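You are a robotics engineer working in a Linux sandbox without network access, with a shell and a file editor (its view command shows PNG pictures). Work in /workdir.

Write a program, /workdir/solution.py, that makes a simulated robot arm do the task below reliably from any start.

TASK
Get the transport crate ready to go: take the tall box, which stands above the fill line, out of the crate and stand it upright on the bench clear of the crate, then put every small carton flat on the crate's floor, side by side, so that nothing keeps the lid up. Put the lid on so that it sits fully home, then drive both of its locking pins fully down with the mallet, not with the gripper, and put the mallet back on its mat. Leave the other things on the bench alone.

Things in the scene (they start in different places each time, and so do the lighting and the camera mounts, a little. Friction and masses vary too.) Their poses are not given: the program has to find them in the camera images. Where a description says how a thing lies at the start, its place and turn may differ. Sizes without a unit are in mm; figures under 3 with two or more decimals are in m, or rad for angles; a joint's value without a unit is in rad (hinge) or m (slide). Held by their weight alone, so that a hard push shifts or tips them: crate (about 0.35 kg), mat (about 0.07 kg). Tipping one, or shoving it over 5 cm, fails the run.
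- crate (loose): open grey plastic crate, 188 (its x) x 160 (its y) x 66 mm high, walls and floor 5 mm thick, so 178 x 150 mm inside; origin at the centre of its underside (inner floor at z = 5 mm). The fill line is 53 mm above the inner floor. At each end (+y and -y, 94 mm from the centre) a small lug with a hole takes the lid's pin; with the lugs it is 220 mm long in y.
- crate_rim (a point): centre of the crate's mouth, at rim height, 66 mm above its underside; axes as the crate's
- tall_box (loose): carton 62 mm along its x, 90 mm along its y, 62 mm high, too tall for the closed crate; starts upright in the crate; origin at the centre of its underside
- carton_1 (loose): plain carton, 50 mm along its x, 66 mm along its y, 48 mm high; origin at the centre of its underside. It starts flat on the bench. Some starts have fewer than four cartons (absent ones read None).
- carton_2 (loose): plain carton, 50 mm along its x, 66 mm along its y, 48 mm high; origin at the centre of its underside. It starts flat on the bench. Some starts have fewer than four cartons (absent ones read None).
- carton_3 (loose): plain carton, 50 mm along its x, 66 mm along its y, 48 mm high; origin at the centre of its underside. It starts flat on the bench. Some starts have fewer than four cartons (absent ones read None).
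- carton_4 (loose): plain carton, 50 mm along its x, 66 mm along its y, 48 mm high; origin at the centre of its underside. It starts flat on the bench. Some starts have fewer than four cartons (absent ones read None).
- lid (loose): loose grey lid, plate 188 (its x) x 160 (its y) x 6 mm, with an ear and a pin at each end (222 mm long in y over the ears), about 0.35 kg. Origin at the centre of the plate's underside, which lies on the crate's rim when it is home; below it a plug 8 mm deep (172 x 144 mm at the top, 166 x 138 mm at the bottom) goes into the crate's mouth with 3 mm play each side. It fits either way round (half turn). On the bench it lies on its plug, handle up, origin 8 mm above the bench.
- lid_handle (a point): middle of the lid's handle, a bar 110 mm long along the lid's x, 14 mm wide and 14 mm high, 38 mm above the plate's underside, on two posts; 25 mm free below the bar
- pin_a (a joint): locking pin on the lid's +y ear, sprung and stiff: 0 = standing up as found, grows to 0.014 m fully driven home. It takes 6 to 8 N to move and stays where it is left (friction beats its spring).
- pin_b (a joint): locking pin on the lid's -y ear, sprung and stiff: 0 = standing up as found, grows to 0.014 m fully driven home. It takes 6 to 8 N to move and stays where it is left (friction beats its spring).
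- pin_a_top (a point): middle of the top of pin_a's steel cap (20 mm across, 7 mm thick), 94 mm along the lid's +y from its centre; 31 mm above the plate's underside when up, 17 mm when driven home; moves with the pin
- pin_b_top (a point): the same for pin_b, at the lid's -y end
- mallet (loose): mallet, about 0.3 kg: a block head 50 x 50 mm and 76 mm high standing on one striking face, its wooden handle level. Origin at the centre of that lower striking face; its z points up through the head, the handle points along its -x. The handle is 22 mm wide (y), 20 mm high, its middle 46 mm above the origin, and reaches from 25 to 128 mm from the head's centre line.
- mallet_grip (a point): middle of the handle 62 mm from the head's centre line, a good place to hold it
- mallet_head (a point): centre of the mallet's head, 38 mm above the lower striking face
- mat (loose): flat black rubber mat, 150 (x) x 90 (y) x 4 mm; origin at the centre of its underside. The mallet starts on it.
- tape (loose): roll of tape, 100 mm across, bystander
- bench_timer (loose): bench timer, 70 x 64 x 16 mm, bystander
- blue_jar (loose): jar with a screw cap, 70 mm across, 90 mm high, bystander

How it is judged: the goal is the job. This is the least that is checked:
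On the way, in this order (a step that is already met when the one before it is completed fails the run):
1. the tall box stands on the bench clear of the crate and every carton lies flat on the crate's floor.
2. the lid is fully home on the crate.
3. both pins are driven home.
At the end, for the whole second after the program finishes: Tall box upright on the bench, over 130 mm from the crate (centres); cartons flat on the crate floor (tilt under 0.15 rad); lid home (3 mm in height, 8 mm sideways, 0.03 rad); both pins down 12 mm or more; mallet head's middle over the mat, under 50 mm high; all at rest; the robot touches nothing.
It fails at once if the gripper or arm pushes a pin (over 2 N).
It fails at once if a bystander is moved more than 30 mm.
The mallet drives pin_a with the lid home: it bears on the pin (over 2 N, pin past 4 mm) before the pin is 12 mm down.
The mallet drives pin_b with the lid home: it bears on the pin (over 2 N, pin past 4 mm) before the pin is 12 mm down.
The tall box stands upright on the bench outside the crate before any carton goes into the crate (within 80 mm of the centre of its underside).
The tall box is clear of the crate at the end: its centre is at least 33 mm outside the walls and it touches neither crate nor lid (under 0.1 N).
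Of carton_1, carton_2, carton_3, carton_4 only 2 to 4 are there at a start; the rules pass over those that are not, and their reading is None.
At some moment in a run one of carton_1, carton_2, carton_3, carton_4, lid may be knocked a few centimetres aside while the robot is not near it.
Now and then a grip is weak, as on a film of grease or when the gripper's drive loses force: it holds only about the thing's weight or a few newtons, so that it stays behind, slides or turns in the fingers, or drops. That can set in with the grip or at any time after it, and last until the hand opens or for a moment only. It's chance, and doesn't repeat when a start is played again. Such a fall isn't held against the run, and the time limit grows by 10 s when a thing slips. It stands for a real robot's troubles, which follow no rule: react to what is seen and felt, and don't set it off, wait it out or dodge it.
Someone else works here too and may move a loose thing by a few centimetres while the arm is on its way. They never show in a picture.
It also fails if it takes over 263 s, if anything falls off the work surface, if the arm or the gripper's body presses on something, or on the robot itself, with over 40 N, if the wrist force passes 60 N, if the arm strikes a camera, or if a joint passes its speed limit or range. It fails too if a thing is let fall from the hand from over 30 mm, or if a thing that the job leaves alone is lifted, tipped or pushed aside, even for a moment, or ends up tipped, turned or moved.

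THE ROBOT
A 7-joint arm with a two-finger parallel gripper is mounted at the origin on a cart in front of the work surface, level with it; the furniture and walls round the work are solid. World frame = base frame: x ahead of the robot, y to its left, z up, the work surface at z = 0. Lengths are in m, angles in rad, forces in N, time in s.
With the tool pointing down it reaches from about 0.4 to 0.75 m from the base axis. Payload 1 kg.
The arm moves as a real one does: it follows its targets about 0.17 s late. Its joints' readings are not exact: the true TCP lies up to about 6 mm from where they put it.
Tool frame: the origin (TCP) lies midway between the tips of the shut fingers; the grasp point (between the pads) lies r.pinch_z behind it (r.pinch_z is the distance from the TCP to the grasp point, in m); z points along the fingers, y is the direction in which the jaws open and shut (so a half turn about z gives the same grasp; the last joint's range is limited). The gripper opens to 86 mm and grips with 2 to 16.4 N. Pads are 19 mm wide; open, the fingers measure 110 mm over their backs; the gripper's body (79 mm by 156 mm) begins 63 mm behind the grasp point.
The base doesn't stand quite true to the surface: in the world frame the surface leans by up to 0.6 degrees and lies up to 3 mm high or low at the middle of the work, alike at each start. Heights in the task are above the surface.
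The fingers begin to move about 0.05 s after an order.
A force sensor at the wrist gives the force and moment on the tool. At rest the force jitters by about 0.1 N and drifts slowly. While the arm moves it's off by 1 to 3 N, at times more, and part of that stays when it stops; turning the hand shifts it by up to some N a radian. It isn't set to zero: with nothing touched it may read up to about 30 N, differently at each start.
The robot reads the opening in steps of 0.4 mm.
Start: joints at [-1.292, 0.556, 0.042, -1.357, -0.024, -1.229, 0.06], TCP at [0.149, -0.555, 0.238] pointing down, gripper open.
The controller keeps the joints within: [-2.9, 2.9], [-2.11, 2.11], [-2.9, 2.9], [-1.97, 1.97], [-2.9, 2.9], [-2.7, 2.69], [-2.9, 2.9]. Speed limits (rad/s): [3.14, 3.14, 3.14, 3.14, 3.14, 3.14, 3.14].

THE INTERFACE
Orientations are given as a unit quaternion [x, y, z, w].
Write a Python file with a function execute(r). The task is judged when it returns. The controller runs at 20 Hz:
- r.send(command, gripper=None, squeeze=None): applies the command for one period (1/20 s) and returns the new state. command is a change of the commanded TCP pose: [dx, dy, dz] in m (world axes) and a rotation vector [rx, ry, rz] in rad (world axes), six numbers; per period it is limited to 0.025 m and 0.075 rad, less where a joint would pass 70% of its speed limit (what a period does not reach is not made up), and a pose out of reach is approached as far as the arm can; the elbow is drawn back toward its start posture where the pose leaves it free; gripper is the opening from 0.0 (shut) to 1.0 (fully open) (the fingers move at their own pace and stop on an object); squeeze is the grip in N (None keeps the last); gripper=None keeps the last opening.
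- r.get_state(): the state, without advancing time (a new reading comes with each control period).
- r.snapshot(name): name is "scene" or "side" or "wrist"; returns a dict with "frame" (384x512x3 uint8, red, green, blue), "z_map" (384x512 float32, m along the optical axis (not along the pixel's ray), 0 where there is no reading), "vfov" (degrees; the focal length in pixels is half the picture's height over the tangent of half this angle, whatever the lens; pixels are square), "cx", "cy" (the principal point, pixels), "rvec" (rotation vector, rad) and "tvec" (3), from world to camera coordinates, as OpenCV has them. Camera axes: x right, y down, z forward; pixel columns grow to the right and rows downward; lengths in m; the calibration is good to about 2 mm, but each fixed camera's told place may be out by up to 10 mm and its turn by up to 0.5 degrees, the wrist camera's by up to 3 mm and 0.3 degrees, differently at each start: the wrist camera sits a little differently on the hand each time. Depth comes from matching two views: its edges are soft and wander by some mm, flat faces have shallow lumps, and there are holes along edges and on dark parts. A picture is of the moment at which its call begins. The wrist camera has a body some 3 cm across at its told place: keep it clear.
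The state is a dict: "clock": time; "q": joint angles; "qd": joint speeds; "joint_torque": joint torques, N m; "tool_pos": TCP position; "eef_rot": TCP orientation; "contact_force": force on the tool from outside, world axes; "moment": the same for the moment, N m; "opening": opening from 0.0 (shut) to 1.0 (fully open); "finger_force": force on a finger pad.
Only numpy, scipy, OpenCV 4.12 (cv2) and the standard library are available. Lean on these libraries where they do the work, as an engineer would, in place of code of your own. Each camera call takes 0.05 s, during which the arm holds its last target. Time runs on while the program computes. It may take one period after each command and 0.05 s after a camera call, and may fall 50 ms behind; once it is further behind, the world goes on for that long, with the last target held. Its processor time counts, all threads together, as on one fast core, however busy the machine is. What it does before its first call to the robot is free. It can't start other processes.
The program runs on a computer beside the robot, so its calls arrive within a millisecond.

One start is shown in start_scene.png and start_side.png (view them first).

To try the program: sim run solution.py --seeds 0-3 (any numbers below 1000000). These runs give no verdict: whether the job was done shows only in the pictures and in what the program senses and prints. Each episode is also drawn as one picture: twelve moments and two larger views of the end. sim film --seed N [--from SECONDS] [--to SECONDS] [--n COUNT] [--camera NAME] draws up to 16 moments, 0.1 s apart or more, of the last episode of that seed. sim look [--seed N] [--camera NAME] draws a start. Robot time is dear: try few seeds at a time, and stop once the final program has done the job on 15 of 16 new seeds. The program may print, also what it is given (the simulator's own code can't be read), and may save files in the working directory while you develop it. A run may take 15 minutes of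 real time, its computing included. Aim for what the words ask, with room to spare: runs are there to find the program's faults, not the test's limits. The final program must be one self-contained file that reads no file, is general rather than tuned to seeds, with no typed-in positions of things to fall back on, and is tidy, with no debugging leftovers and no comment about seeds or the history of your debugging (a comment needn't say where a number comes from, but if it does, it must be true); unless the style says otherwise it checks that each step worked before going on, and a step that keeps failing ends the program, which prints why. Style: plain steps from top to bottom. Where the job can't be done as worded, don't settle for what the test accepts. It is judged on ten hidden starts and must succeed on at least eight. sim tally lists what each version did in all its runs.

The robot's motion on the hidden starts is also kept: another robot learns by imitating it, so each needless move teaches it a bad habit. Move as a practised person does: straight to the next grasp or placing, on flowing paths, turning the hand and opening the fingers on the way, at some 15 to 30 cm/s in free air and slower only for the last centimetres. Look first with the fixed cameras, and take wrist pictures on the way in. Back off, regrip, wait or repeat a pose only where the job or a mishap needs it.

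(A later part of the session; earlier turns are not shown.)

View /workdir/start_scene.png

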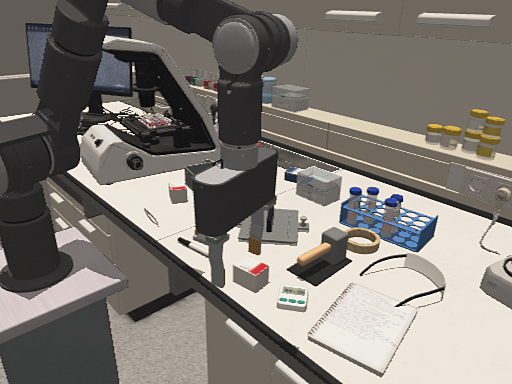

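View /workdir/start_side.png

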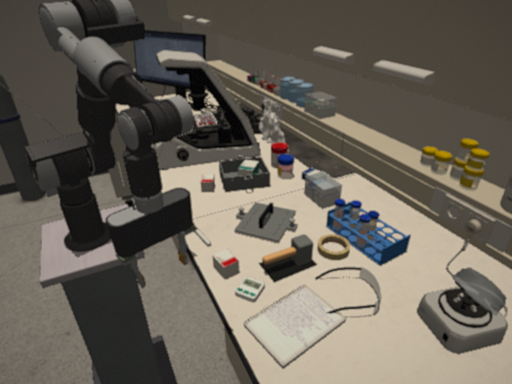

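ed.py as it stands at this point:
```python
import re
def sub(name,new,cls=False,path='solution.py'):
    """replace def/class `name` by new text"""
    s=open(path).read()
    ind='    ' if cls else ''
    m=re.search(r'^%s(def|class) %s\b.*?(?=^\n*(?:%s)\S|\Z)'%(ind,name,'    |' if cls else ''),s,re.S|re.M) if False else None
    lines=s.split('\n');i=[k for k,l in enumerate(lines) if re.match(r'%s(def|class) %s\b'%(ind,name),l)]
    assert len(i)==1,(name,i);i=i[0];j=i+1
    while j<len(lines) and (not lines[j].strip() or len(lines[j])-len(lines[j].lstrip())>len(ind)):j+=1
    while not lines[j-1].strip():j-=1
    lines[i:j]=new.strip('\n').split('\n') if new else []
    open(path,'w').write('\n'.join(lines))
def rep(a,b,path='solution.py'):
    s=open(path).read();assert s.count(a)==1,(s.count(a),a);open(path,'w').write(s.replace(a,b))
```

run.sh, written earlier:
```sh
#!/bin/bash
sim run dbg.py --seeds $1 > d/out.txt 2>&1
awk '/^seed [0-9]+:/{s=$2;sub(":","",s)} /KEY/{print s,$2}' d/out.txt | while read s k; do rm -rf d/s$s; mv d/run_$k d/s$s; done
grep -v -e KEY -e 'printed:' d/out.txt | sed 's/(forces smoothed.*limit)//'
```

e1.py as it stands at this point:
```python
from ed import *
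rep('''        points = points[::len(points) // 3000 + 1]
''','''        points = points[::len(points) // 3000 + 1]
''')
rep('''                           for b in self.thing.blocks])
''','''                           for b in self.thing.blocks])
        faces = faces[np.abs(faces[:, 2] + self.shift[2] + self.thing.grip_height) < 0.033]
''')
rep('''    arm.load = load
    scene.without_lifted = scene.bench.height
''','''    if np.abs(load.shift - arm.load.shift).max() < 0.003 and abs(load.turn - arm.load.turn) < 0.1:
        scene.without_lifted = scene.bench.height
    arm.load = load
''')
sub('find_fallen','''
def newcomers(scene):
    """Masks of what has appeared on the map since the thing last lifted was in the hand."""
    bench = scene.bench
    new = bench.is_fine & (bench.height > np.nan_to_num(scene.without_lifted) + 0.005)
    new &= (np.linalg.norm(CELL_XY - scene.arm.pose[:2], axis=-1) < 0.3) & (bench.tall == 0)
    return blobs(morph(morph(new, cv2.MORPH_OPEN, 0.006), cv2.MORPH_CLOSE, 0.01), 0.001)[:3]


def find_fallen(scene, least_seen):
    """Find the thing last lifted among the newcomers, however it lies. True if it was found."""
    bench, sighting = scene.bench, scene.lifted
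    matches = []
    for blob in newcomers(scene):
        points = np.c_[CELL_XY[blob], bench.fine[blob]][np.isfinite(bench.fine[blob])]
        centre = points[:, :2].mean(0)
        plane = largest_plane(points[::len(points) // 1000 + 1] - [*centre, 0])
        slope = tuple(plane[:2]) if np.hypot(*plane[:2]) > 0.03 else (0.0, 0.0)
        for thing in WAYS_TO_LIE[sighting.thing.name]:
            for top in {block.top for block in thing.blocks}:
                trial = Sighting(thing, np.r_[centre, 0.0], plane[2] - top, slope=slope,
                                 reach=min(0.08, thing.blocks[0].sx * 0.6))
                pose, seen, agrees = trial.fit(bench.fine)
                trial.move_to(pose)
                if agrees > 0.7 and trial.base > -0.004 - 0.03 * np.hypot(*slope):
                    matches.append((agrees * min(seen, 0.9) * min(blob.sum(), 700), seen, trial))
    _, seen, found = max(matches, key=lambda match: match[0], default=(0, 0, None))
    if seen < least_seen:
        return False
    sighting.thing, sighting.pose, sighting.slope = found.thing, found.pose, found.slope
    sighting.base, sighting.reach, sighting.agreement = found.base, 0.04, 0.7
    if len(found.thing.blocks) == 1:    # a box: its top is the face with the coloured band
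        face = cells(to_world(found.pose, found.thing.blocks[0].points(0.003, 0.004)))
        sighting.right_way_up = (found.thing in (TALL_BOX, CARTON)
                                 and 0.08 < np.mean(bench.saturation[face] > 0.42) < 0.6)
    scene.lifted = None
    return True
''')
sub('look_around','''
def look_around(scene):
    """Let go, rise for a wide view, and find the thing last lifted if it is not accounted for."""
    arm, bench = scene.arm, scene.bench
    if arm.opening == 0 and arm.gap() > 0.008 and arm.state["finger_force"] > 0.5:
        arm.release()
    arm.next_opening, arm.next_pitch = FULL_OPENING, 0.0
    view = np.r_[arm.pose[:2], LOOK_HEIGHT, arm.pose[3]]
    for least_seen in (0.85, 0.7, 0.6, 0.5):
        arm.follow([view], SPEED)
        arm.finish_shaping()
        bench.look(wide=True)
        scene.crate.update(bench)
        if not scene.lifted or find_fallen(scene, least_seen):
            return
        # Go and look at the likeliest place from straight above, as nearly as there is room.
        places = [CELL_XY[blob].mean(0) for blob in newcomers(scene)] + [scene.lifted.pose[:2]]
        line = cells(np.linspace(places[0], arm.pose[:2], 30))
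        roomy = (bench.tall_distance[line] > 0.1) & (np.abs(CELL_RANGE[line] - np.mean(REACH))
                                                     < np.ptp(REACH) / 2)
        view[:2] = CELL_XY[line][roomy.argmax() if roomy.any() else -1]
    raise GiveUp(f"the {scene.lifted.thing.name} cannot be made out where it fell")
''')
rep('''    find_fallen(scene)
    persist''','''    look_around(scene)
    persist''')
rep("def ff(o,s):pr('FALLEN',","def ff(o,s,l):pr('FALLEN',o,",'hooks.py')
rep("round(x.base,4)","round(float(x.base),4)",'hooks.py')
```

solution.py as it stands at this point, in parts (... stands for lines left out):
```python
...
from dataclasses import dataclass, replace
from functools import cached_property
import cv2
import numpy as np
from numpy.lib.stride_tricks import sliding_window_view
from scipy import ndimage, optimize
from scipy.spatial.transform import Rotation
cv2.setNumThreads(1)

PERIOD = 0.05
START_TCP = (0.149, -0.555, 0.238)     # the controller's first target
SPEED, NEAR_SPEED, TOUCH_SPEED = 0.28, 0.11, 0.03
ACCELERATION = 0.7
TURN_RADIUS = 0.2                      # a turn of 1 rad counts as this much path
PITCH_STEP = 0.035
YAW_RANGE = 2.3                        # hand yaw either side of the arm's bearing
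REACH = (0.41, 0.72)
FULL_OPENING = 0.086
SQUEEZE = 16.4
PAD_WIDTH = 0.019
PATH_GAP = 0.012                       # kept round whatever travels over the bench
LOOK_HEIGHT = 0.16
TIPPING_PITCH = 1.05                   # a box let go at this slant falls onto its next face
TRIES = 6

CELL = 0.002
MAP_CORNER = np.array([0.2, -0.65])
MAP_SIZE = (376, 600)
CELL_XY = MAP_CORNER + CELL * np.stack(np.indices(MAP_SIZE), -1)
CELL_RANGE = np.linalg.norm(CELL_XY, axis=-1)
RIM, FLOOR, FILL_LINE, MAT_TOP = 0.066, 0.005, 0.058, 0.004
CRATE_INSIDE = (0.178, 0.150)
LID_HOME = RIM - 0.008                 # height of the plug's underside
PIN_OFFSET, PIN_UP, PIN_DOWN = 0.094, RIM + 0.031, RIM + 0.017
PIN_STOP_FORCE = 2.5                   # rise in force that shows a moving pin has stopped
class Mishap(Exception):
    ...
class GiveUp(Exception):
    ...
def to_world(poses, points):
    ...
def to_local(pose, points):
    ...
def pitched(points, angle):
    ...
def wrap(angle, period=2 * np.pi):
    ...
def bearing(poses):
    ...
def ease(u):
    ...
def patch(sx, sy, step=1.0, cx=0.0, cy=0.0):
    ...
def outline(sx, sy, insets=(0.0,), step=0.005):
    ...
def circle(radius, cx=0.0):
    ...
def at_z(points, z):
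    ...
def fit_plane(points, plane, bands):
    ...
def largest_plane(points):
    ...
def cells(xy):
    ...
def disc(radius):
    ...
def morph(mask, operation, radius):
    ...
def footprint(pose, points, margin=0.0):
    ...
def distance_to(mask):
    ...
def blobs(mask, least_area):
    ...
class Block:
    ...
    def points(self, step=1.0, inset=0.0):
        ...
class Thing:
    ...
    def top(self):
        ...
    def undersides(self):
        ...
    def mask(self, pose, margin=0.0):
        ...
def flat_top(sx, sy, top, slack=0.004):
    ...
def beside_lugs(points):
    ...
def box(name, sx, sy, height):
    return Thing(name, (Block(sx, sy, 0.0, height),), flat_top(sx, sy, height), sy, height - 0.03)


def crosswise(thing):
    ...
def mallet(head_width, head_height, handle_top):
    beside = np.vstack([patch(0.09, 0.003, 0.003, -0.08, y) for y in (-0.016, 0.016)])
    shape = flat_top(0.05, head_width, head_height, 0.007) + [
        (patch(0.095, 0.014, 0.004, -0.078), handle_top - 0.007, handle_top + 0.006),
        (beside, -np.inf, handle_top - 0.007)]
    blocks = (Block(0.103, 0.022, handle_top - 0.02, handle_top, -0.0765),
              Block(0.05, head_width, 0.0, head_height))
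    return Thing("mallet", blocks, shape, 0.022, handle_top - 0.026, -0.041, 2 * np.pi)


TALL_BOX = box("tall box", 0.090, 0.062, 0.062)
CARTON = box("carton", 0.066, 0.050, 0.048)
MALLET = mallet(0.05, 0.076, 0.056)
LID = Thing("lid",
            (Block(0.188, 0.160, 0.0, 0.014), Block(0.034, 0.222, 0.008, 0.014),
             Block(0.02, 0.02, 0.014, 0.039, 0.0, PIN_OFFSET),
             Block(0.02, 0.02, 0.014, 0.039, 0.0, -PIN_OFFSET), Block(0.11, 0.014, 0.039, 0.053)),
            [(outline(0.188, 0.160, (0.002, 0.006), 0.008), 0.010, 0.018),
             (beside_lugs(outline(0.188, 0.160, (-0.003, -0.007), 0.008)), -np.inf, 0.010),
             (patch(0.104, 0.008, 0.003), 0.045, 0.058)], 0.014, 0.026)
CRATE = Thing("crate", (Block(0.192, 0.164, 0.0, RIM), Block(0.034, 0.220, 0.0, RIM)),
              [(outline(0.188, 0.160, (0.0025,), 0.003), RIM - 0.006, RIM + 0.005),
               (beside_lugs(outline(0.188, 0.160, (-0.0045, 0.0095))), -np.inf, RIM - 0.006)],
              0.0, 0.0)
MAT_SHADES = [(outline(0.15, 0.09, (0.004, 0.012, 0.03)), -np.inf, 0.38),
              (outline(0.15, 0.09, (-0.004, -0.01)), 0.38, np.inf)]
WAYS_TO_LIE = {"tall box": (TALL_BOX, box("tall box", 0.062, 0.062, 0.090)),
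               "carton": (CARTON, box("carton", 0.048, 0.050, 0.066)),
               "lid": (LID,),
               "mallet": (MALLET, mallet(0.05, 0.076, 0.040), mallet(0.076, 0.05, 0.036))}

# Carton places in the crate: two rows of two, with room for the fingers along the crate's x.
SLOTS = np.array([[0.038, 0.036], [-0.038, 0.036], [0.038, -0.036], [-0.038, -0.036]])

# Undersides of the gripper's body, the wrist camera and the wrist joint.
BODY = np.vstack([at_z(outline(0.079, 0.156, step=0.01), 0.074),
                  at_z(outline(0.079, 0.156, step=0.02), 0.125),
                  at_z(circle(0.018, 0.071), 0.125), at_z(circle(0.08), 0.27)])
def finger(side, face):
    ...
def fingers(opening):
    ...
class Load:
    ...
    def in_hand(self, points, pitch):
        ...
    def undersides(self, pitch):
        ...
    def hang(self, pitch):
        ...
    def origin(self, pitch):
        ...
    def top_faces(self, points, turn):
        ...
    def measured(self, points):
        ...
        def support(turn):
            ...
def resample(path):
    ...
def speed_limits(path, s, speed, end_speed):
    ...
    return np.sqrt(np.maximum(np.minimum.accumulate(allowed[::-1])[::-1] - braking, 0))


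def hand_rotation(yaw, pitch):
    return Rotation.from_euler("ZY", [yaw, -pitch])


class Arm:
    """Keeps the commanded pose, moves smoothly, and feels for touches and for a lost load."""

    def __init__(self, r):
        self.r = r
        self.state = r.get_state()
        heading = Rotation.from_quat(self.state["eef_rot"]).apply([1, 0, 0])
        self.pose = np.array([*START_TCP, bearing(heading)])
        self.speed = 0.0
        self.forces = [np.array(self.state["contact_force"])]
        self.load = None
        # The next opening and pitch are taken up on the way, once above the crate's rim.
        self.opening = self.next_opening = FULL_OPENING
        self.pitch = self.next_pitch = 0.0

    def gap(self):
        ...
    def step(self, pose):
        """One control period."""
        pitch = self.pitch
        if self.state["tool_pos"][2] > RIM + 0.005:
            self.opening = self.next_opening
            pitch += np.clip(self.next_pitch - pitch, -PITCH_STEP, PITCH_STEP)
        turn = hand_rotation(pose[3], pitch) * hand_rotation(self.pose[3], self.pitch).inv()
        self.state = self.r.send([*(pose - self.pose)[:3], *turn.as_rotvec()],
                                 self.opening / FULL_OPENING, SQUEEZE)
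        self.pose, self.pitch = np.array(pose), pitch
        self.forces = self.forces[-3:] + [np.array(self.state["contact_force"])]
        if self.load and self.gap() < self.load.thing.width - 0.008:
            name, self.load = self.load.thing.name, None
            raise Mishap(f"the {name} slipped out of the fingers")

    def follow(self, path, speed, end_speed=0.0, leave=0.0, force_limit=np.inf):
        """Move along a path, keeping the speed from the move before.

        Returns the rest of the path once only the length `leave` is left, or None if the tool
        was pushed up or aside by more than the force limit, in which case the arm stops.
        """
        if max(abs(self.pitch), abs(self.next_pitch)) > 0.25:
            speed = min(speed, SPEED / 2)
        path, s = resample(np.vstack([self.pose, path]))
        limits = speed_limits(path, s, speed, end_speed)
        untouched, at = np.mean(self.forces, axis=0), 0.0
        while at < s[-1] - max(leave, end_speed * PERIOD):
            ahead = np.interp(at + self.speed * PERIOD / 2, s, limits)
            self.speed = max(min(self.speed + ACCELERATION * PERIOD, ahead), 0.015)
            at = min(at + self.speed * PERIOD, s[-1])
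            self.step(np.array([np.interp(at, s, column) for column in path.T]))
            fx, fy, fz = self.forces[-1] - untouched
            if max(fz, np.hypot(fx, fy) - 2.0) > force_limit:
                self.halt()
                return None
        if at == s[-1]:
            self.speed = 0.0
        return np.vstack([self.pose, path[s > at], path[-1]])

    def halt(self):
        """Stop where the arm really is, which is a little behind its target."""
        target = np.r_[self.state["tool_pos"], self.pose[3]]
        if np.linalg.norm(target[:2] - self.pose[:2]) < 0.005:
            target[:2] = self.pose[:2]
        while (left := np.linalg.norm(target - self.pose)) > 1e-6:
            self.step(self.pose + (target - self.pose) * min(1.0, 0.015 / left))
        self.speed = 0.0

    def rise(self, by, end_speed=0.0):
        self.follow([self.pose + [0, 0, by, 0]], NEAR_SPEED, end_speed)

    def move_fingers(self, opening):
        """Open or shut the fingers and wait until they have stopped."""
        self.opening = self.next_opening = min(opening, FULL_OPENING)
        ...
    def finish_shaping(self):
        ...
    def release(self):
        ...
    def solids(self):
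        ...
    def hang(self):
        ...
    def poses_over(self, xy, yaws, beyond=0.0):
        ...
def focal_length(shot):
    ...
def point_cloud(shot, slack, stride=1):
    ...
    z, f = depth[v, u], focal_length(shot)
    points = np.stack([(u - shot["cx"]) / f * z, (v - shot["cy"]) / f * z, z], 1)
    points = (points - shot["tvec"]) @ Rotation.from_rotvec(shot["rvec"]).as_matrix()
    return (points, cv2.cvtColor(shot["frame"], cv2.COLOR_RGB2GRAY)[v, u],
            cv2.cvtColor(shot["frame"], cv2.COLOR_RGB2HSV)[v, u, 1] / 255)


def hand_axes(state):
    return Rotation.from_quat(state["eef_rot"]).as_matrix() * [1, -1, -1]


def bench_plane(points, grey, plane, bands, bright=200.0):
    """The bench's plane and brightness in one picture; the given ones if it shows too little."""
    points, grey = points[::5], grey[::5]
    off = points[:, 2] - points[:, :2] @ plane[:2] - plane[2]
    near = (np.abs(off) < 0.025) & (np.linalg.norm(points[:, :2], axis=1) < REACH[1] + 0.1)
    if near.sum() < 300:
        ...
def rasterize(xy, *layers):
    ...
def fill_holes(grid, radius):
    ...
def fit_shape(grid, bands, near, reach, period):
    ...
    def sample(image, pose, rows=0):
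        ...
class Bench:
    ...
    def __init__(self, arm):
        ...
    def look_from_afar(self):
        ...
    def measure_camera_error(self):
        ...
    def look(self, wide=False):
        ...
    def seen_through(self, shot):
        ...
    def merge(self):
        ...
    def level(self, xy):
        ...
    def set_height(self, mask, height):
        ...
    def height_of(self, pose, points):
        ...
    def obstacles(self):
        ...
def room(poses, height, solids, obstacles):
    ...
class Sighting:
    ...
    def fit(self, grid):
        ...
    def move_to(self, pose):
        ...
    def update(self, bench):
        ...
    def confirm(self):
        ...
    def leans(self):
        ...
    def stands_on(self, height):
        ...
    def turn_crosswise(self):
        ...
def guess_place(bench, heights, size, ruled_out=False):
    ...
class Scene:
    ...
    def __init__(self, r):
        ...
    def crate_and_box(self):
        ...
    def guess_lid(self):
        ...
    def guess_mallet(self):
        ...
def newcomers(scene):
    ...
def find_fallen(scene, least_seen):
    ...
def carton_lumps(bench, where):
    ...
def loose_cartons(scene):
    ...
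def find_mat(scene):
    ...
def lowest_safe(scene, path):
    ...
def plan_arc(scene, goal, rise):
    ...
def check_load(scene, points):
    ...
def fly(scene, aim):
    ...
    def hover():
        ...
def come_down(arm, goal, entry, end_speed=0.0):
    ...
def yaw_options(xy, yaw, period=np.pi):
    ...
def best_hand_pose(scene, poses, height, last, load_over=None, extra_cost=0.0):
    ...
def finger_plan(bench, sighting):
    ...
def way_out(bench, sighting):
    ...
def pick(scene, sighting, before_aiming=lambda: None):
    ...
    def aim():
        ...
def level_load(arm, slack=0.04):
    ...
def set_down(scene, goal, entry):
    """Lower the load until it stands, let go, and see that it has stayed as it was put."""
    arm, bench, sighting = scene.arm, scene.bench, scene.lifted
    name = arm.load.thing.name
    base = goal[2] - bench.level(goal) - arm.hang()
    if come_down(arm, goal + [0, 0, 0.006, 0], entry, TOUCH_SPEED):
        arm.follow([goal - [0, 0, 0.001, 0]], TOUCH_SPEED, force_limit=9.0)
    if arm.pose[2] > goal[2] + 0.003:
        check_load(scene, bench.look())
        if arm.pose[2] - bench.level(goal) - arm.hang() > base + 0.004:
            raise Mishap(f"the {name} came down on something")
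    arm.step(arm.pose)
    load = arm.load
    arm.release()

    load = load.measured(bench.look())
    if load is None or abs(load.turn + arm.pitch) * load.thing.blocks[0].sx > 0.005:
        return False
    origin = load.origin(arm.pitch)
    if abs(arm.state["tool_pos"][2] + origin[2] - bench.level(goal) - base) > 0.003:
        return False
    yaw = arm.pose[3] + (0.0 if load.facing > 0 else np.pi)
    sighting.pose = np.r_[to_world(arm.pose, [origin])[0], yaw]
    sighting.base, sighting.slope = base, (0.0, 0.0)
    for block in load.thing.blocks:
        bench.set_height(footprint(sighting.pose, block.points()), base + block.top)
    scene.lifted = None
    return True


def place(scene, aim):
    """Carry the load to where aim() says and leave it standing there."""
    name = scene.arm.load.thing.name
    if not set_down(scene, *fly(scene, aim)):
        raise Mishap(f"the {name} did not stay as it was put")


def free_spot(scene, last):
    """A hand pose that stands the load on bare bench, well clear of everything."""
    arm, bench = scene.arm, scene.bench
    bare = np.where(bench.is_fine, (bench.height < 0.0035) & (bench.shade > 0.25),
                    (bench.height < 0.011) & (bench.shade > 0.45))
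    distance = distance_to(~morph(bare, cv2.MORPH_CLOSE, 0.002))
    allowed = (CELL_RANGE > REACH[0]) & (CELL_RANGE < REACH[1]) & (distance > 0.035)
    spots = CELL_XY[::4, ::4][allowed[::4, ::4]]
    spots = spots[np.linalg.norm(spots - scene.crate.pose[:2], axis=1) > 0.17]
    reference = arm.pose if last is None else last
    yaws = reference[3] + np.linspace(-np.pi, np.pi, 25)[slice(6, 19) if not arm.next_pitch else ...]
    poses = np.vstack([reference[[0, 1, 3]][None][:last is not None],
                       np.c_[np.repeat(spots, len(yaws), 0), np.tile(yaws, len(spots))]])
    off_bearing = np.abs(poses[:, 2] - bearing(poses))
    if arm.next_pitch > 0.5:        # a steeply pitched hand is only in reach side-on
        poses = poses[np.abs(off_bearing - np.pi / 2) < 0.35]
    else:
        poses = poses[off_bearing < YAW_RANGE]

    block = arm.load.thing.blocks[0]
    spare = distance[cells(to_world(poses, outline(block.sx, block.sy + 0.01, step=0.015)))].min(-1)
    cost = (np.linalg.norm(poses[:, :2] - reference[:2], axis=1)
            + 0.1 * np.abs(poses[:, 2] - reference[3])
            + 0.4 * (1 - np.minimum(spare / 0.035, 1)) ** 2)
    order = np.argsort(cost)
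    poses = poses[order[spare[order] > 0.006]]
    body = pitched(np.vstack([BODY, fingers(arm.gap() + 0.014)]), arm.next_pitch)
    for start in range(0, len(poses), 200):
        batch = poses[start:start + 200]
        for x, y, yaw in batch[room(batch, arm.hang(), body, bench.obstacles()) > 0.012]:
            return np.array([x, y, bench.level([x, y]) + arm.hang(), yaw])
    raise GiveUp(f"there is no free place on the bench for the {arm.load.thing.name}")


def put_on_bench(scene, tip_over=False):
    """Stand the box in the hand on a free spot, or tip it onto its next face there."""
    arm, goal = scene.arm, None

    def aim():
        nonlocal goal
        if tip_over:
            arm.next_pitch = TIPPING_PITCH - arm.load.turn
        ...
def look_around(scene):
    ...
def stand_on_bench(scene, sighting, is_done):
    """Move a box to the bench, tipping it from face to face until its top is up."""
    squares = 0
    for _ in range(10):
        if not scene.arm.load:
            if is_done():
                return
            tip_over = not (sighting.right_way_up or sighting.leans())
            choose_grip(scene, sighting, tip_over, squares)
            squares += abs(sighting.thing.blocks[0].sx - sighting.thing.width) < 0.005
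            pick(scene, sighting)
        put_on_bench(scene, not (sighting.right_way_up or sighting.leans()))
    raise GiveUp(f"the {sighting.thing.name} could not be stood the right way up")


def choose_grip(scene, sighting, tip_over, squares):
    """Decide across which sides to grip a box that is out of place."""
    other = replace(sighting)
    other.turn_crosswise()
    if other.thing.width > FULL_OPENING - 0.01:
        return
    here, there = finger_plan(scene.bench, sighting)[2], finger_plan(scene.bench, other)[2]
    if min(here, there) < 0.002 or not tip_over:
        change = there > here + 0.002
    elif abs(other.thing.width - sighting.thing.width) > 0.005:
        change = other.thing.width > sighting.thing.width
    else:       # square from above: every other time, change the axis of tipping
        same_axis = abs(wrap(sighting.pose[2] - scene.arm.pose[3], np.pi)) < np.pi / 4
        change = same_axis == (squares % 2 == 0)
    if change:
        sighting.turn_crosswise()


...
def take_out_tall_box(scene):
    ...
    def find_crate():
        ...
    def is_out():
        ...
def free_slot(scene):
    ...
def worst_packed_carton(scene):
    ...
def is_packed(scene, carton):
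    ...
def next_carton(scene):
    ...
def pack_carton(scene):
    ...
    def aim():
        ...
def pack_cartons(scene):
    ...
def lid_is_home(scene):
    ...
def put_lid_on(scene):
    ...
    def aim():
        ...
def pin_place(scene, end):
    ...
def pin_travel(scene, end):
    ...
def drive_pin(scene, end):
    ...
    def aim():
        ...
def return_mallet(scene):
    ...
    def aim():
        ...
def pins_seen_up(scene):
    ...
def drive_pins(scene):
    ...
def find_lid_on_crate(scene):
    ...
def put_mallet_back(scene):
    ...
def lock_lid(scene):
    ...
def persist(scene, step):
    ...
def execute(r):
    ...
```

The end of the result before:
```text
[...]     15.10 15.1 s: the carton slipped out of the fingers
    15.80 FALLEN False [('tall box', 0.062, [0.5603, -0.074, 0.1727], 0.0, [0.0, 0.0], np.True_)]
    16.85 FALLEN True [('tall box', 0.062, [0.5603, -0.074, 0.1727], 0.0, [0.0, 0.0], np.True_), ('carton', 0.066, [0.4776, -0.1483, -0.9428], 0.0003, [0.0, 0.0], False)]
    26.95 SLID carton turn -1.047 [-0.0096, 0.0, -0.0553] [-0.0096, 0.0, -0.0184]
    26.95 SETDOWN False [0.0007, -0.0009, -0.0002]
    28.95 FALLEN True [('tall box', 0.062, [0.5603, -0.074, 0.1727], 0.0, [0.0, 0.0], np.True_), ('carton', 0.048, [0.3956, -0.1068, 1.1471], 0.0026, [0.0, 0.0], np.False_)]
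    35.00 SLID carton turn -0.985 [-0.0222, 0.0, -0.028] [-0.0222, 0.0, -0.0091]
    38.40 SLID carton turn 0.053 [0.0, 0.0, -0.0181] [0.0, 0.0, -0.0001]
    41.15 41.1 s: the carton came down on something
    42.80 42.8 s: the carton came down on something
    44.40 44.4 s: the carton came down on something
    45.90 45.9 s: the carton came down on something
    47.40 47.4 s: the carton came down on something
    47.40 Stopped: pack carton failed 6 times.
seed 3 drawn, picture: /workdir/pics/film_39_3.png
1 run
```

```bash
cd /workdir; awk '$1>16.8 && $1<42' d/s3/log.txt | grep -v fingers | cut -c1-140; sim film --seed 3 --from 24 --to 42 --n 16 --camera side
```

View /workdir/pics/part_3_3.png

```text
16.85   fit crate [0.6014, -0.2607, 0.036] base 0.0000 seen 0.99 agr 0.95 
16.85   fit carton [0.4725, -0.1414, -0.9515] base 0.0183 seen 1.00 agr 0.80 
16.85   fit carton [0.4776, -0.1483, -0.9428] base 0.0003 seen 1.00 agr 0.94 
16.85 FALLEN True [('tall box', 0.062, [0.5603, -0.074, 0.1727], 0.0, [0.0, 0.0], np.True_), ('carton', 0.066, [0.4776, -0.1483, -0.9428], 0
16.85   fit carton [0.4773, -0.1481, 2.1874] base 0.0003 seen 0.99 agr 0.94 
16.85   pose [0.4765, -0.1486, 0.0368, -0.9542] 
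16.85   arc top 0.160
17.65   fit carton [0.4778, -0.1483, 0.6352] base 0.0003 seen 1.00 agr 0.94 
17.65   pose [0.4757, -0.1454, 0.0367, 0.6352] 
18.35   fit carton [0.4784, -0.1476, 2.1951] base 0.0003 seen 1.00 agr 0.94 
18.35   pose [0.4776, -0.1482, 0.0368, -0.9465] 
19.05   fit carton [0.4779, -0.1477, 3.7645] base 0.0003 seen 1.00 agr 0.95 
19.05   pose [0.4759, -0.1449, 0.0368, 0.6229] 
19.70   fit carton [0.4782, -0.1472, 5.3326] base 0.0003 seen 1.00 agr 0.95 
19.70   pose [0.4774, -0.1478, 0.0367, -0.9506] 
20.30   fit carton [0.478, -0.1474, 6.9014] base 0.0003 seen 1.00 agr 0.96 
20.30   pose [0.476, -0.1445, 0.0368, 0.6182] 
20.95   fit carton [0.4783, -0.1474, 5.3373] base 0.0003 seen 1.00 agr 0.95 
20.95   pose [0.4775, -0.1479, 0.0367, -0.9459] 
21.60   fit carton [0.478, -0.1474, 6.9011] base 0.0003 seen 1.00 agr 0.97 
21.60   pose [0.476, -0.1445, 0.0368, 0.6179] 
22.25   fit carton [0.4782, -0.1473, 6.8982] base 0.0003 seen 1.00 agr 0.97 
22.25   pose [0.4762, -0.1444, 0.0368, 0.615] 
22.70   fit carton [0.4783, -0.1466, 6.9099] base 0.0003 seen 1.00 agr 0.96 
22.70   pose [0.4762, -0.1438, 0.0367, 0.6267] 
23.70   gap 0.0480 ff 16.4 [-0.0006, -0.0004, 0.001]
24.00   meas carton turn 0.001 [0.0, 0.0, -0.0368] [0.0, 0.0, -0.0008]
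24.00   spot [0.4, -0.09, 0.0405, 1.1503]
24.00   arc top 0.103
24.70   meas carton turn 0.002 [0.0, 0.0, -0.0369] [0.0, 0.0, -0.0]
24.70   spot [0.4, -0.09, 0.0407, 1.1503]
25.80   meas carton turn 0.003 [0.0, 0.0, -0.0369] [0.0, 0.0, 0.0]
25.80   spot [0.4, -0.09, 0.0396, 1.1503]
26.95   gap 0.0614 ff 0.0 [0.0007, -0.0009, 0.0008]
26.95 SLID carton turn -1.047 [-0.0096, 0.0, -0.0553] [-0.0096, 0.0, -0.0184]
26.95 SETDOWN False [0.0007, -0.0009, -0.0002]
28.95   fit crate [0.6012, -0.2608, 0.0345] base 0.0000 seen 0.99 agr 0.95 
28.95   fit carton [0.3956, -0.1068, 1.1471] base 0.0026 seen 1.00 agr 0.86 
28.95   fit carton [0.3982, -0.1, -0.4218] base -0.0154 seen 1.00 agr 0.84 
28.95 FALLEN True [('tall box', 0.062, [0.5603, -0.074, 0.1727], 0.0, [0.0, 0.0], np.True_), ('carton', 0.048, [0.3956, -0.1068, 1.1471], 0.
28.95   fit carton [0.3956, -0.1068, 2.7194] base 0.0026 seen 1.00 agr 0.86 
28.95   pose [0.3956, -0.1068, 0.0211, -0.4222] 
28.95   arc top 0.160
29.75   fit carton [0.3957, -0.1061, 2.7049] base 0.0026 seen 1.00 agr 0.91 
29.75   pose [0.3957, -0.1061, 0.0212, -0.4367] 
30.15   fit carton [0.396, -0.1064, 2.7129] base 0.0026 seen 0.99 agr 0.93 
30.15   pose [0.396, -0.1064, 0.0212, -0.4287] 
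30.55   fit carton [0.396, -0.1069, 2.7196] base 0.0026 seen 0.99 agr 0.94 
30.55   pose [0.396, -0.1069, 0.0214, -0.422] 
31.55   gap 0.0661 ff 16.4 [0.0008, -0.0012, 0.001]
31.85   meas carton turn 0.010 [0.0, 0.0, -0.0189] [0.0, 0.0, -0.0009]
31.85   spot [0.416, -0.01, 0.0322, -1.4692]
31.85   arc top 0.098
33.05   meas carton turn 0.011 [0.0, 0.0, -0.0189] [0.0, 0.0, -0.0]
33.05   spot [0.416, -0.01, 0.0331, -1.4692]
33.85   meas carton turn 0.010 [0.0, 0.0, -0.0189] [0.0, 0.0, 0.0001]
33.85   spot [0.416, -0.01, 0.0335, -1.4692]
35.00   gap 0.0798 ff 0.0 [0.0073, -0.0008, -0.0022]
35.00 SLID carton turn -0.985 [-0.0222, 0.0, -0.028] [-0.0222, 0.0, -0.0091]
35.00   setdown True [0.0073, -0.0008, -0.0032]
35.00   fit carton [0.414, 0.0106, 1.6918] base 0.0000 seen 1.00 agr 0.96 
35.00   pose [0.414, 0.0106, 0.0205, -1.4498] 
35.00   arc top 0.086
37.05   fit carton [0.4175, 0.0096, 1.6674] base 0.0000 seen 0.98 agr 0.97 
37.05   pose [0.4175, 0.0096, 0.0195, -1.4742] 
38.10   gap 0.0664 ff 16.3 [0.0025, -0.006, 0.0001]
38.40 SLID carton turn 0.053 [0.0, 0.0, -0.0181] [0.0, 0.0, -0.0001]
38.40   spot [0.416, -0.002, 0.0322, -1.4742]
38.40   arc top 0.082
40.25   meas carton turn 0.056 [0.0, 0.0, -0.0181] [0.0, 0.0, 0.0]
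40.25   spot [0.416, -0.002, 0.0325, -1.4742]
41.15   meas carton turn 0.052 [0.0, 0.0, -0.0181] [0.0, 0.0, 0.0001]
41.15 41.1 s: the carton came down on something
41.65   spot [0.424, -0.01, 0.0324, -1.4742]
41.65   arc top 0.078
41.95   meas carton turn 0.049 [0.0, 0.0, -0.0181] [0.0, 0.0, -0.0]
41.95   spot [0.424, -0.01, 0.0322, -1.4742]
picture: /workdir/pics/part_3_3.png
```

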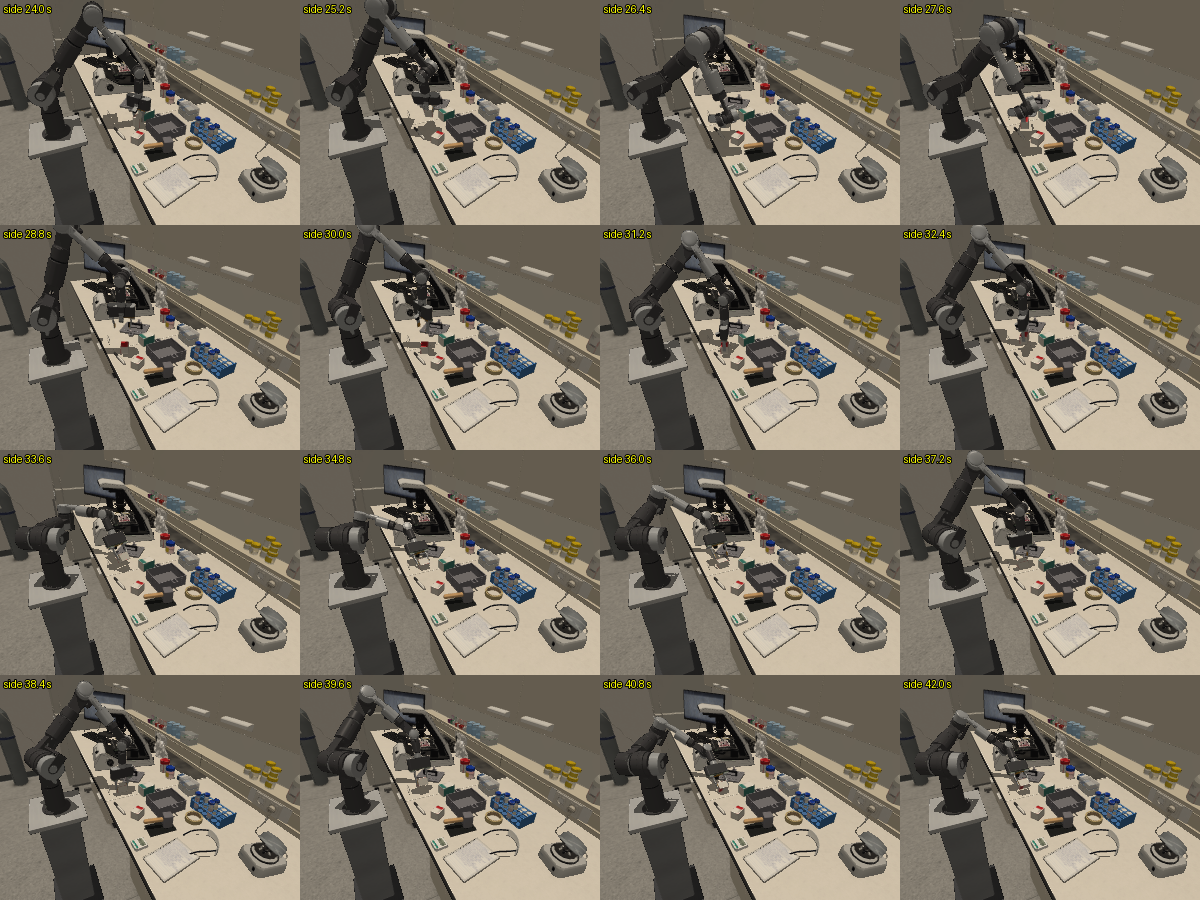

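```bash
cd /workdir; cat > e1.py <<'E'
from ed import *
rep('''    return Thing(name, (Block(sx, sy, 0.0, height),), flat_top(sx, sy, height), sy, height - 0.03)
''','''    return Thing(name, (Block(sx, sy, 0.0, height),), flat_top(sx, sy, height), sy, height - 0.03,
                 period=np.pi if abs(sx - sy) > 0.005 else np.pi / 2)
''')
rep('squares += abs(sighting.thing.blocks[0].sx - sighting.thing.width) < 0.005','squares += sighting.thing.period < np.pi')
rep('elif abs(other.thing.width - sighting.thing.width) > 0.005:','elif sighting.thing.period == np.pi:')
rep('''        self.speed = 0.0
        self.forces = [np''','''        self.rotation = hand_rotation(self.pose[3], 0.0)
        self.speed = 0.0
        self.forces = [np''')
rep('''        turn = hand_rotation(pose[3], pitch) * hand_rotation(self.pose[3], self.pitch).inv()
        self.state = self.r.send([*(pose - self.pose)[:3], *turn.as_rotvec()],
                                 self.opening / FULL_OPENING, SQUEEZE)
''','''        turn = (hand_rotation(pose[3], pitch) * self.rotation.inv()).as_rotvec()
        turn /= max(1.0, np.linalg.norm(turn) / MAX_TURN_STEP)
        self.state = self.r.send([*(pose - self.pose)[:3], *turn],
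                                 self.opening / FULL_OPENING, SQUEEZE)
        self.rotation = Rotation.from_rotvec(turn) * self.rotation
''')
rep('PITCH_STEP = 0.035','PITCH_STEP, MAX_TURN_STEP = 0.03, 0.074')
rep('''    def rise(self''','''    def make_up(self):
        """Come to rest, and make up any motion that the controller had to cut short."""
        wanted, self.speed = self.pose.copy(), 0.0
        for _ in range(12):
            self.step(self.pose)
            if np.abs(self.state["qd"]).max() < 0.02:
                break
        rotation = Rotation.from_matrix(hand_axes(self.state))
        if (np.linalg.norm(self.state["tool_pos"] - wanted[:3]) > 0.003
                or (rotation * self.rotation.inv()).magnitude() > 0.015):
            self.pose[:3], self.rotation = self.state["tool_pos"], rotation
            self.follow([wanted], TOUCH_SPEED)

    def rise(self''')
rep('''            self.speed = 0.0
            self.step(self.pose)

    def release''','''            self.speed = 0.0
            self.step(self.pose)
        if abs(self.pitch) > STEEP:
            self.make_up()

    def release''')
rep('abs(self.next_pitch)) > 0.25:','abs(self.next_pitch)) > STEEP:')
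rep('TIPPING_PITCH =','STEEP = 0.25                           # a hand pitched more than this moves with care\nTIPPING_PITCH =')
rep('''        arm.finish_shaping()
        bench.look(wide=True)
''','''        arm.finish_shaping()
        arm.make_up()
        bench.look(wide=True)
''')
rep('''def hand_axes(state):
    return Rotation.from_quat(state["eef_rot"]).as_matrix() * [1, -1, -1]


''','')
rep('''class Arm:''','''def hand_axes(state):
    return Rotation.from_quat(state["eef_rot"]).as_matrix() * [1, -1, -1]


class Arm:''')
rep('''    load = load.measured(bench.look())
    if load is None or''','''    load = load.measured(bench.look()) if abs(arm.pitch) < STEEP else None
    if load is None or''')
sub('free_spot','''
def free_spot(scene, last):
    """A hand pose that stands the load on bare bench, well clear of everything."""
    arm, bench = scene.arm, scene.bench
    bare = np.where(bench.is_fine, (bench.height < 0.0035) & (bench.shade > 0.25),
                    (bench.height < 0.011) & (bench.shade > 0.45))
    distance = distance_to(~morph(bare, cv2.MORPH_CLOSE, 0.002))
    allowed = (CELL_RANGE > REACH[0]) & (CELL_RANGE < REACH[1]) & (distance > 0.035)
    spots = CELL_XY[::4, ::4][allowed[::4, ::4]]
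    spots = spots[np.linalg.norm(spots - scene.crate.pose[:2], axis=1) > 0.17]
    steep = abs(arm.next_pitch) > STEEP
    reference = (arm.pose if last is None else last)[[0, 1, 3]]
    yaws = reference[2] + np.pi / 12 * (np.arange(-14, 15) if steep else np.arange(-6, 7))
    poses = np.c_[np.repeat(spots, len(yaws), 0), np.tile(yaws, len(spots))]
    if last is not None:
        poses = np.vstack([reference, poses])
    usable = np.abs(poses[:, 2] - bearing(poses)) < YAW_RANGE
    if steep:       # the wrist swings out: keep it well within reach and away from tall things
        wrist = to_world(poses, pitched(np.array([[0, 0, WRIST]]), arm.next_pitch))[:, 0]
        usable &= np.abs(np.linalg.norm(wrist, axis=1) - 0.61) < 0.11
        usable &= bench.tall_distance[cells(wrist)] > 0.16
    poses = poses[usable]

    block = arm.load.thing.blocks[0]
    spare = distance[cells(to_world(poses, outline(block.sx, block.sy + 0.01, step=0.015)))].min(-1)
    cost = (np.linalg.norm(poses[:, :2] - reference[:2], axis=1)
            + 0.1 * np.abs(poses[:, 2] - reference[2])
            + 0.4 * (1 - np.minimum(spare / 0.035, 1)) ** 2)
    order = np.argsort(cost)
    poses = poses[order[spare[order] > 0.006]]
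    hand = pitched(np.vstack([BODY, fingers(arm.gap() + 0.014)]), arm.next_pitch)
    for start in range(0, len(poses), 300):
        batch = poses[start:start + 300]
        for x, y, yaw in batch[room(batch, arm.hang(), hand, bench.obstacles()) > 0.012]:
            return np.array([x, y, bench.level([x, y]) + arm.hang(), yaw])
    raise GiveUp(f"there is no free place on the bench for the {arm.load.thing.name}")
''')
rep('''                  at_z(circle(0.018, 0.071), 0.125), at_z(circle(0.08), 0.27)])''','''                  at_z(circle(0.018, 0.071), 0.125), at_z(circle(0.08), WRIST - 0.04)])''')
rep('PAD_WIDTH = 0.019','PAD_WIDTH = 0.019\nWRIST = 0.31                           # from the TCP to the wrist joint')
E
python3 e1.py; ./run.sh 3 | cut -c1-330
```

```text
seed 3: ran (104.57 s, 0.53 s of it while the program computed)
  peaks : {'wrist_N': 8.9, 'joint_speed': 0.42}; upsets: ['carton_1 was moved 25 mm at 1.9 s', 'lid knocked at 32.2 s']
    5.45 MEASURE none
    5.45 5.5 s: the tall box cannot be made out between the fingers
    5.55 5.5 s: the tall box slipped out of the fingers
    6.65 FALLEN True [('tall box', 0.062, [0.6132, -0.2649, 0.1734], 0.0056, [0.0, 0.0], np.True_)]
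    16.05 MEASURE none
    16.05 16.1 s: the carton cannot be made out between the fingers
    16.15 16.1 s: the carton slipped out of the fingers
    17.30 FALLEN True [('tall box', 0.062, [0.6561, -0.074, 0.1748], 0.0, [0.0, 0.0], np.True_), ('carton', 0.066, [0.481, -0.1522, -0.3447], 0.0002, [0.0, 0.0], False)]
    24.66 SETDOWN False [-0.0008, -0.0013, -0.0022]
    27.51 FALLEN True [('tall box', 0.062, [0.6561, -0.074, 0.1748], 0.0, [0.0, 0.0], np.True_), ('carton', 0.048, [0.526, -0.0941, -1.4174], 0.0001, [0.0, 0.0], np.False_)]
    36.21 SETDOWN False [0.0009, 0.0001, -0.0025]
    39.06 FALLEN True [('tall box', 0.062, [0.6561, -0.074, 0.1748], 0.0, [0.0, 0.0], np.True_), ('carton', 0.048, [0.526, -0.0689, 0.1428], 0.0025, [0.0, 0.0], np.False_)]
    46.01 SETDOWN False [0.0007, 0.0, -0.0019]
    48.81 FALLEN False [('tall box', 0.062, [0.6561, -0.074, 0.1748], 0.0, [0.0, 0.0], np.True_), ('carton', 0.048, [0.5254, -0.0695, 1.7185], 0.0025, [0.0, 0.0], np.False_)]
    49.91 FALLEN True [('tall box', 0.062, [0.6561, -0.074, 0.1748], 0.0, [0.0, 0.0], np.True_), ('carton', 0.048, [0.4577, -0.118, -0.3781], 0.0006, [0.0, 0.0], np.True_)]
    52.96 SLID carton turn 0.010 [0.0, 0.0, -0.0241] [0.0, 0.0, -0.0061]
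    53.61 53.6 s: the grip on the carton did not hold
    55.21 FALLEN True [('tall box', 0.062, [0.6561, -0.074, 0.1748], 0.0, [0.0, 0.0], np.True_), ('carton', 0.048, [0.4587, -0.1169, -0.3971], 0.0004, [0.0, 0.0], np.True_)]
    68.56 SLID carton turn -0.003 [0.0, 0.0, -0.0143] [0.0, 0.0, 0.0038]
    74.71 74.7 s: the lid slipped out of the fingers
    76.01 FALLEN False [('tall box', 0.062, [0.6561, -0.074, 0.1748], 0.0, [0.0, 0.0], np.True_)]
    77.06 FALLEN True [('tall box', 0.062, [0.6561, -0.074, 0.1748], 0.0, [0.0, 0.0], np.True_), ('lid', 0.053, [0.5156, -0.0644, 0.0551], 0.0243, [0.325, 0.0153], True)]
    82.92 SETDOWN False [-0.0001, -0.0011, 0.0003]
    82.92 82.9 s: the lid did not stay as it was put
    83.97 FALLEN True [('tall box', 0.062, [0.6561, -0.074, 0.1748], 0.0, [0.0, 0.0], np.True_), ('lid', 0.053, [0.6009, -0.2601, 0.0314], 0.0584, [0.0, 0.0], True)]
    88.05 SLID mallet turn 1.268 [0.0222, 0.0, -0.0454] [-0.0188, 0.0, -0.0157]
    88.05 88.0 s: the mallet has turned in the fingers
    88.15 88.2 s: the mallet slipped out of the fingers
    88.85 FALLEN False [('tall box', 0.062, [0.6561, -0.074, 0.1748], 0.0, [0.0, 0.0], np.True_), ('lid', 0.053, [0.6011, -0.2616, 0.0382], 0.0584, [0.0, 0.0], True)]
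    90.25 FALLEN False [('tall box', 0.062, [0.6561, -0.074, 0.1748], 0.0, [0.0, 0.0], np.True_), ('lid', 0.053, [0.6011, -0.2616, 0.0382], 0.0584, [0.0, 0.0], True)]
    90.40 FALLEN True [('tall box', 0.062, [0.6561, -0.074, 0.1748], 0.0, [0.0, 0.0], np.True_), ('lid', 0.053, [0.6011, -0.2616, 0.0382], 0.0584, [0.0, 0.0], True), ('mallet', 0.05, [0.4215, -0.3208, 0.6707], 0.0, [0.0, 0.0], True)]
    96.26 pin 1 travel 0.0145 turn 0.029 [0.5728, -0.1844, 0.093, 0.6664]
    98.81 pin -1 travel 0.0149 turn 0.070 [0.5775, -0.3724, 0.0909, 0.6664]
    103.11 caps [0.0835, 0.0836]
    103.11 Done: tall box out, cartons in, lid home, pins driven, mallet on its mat.
seed 3 drawn, picture: /workdir/pics/film_40_3.png
1 run
```

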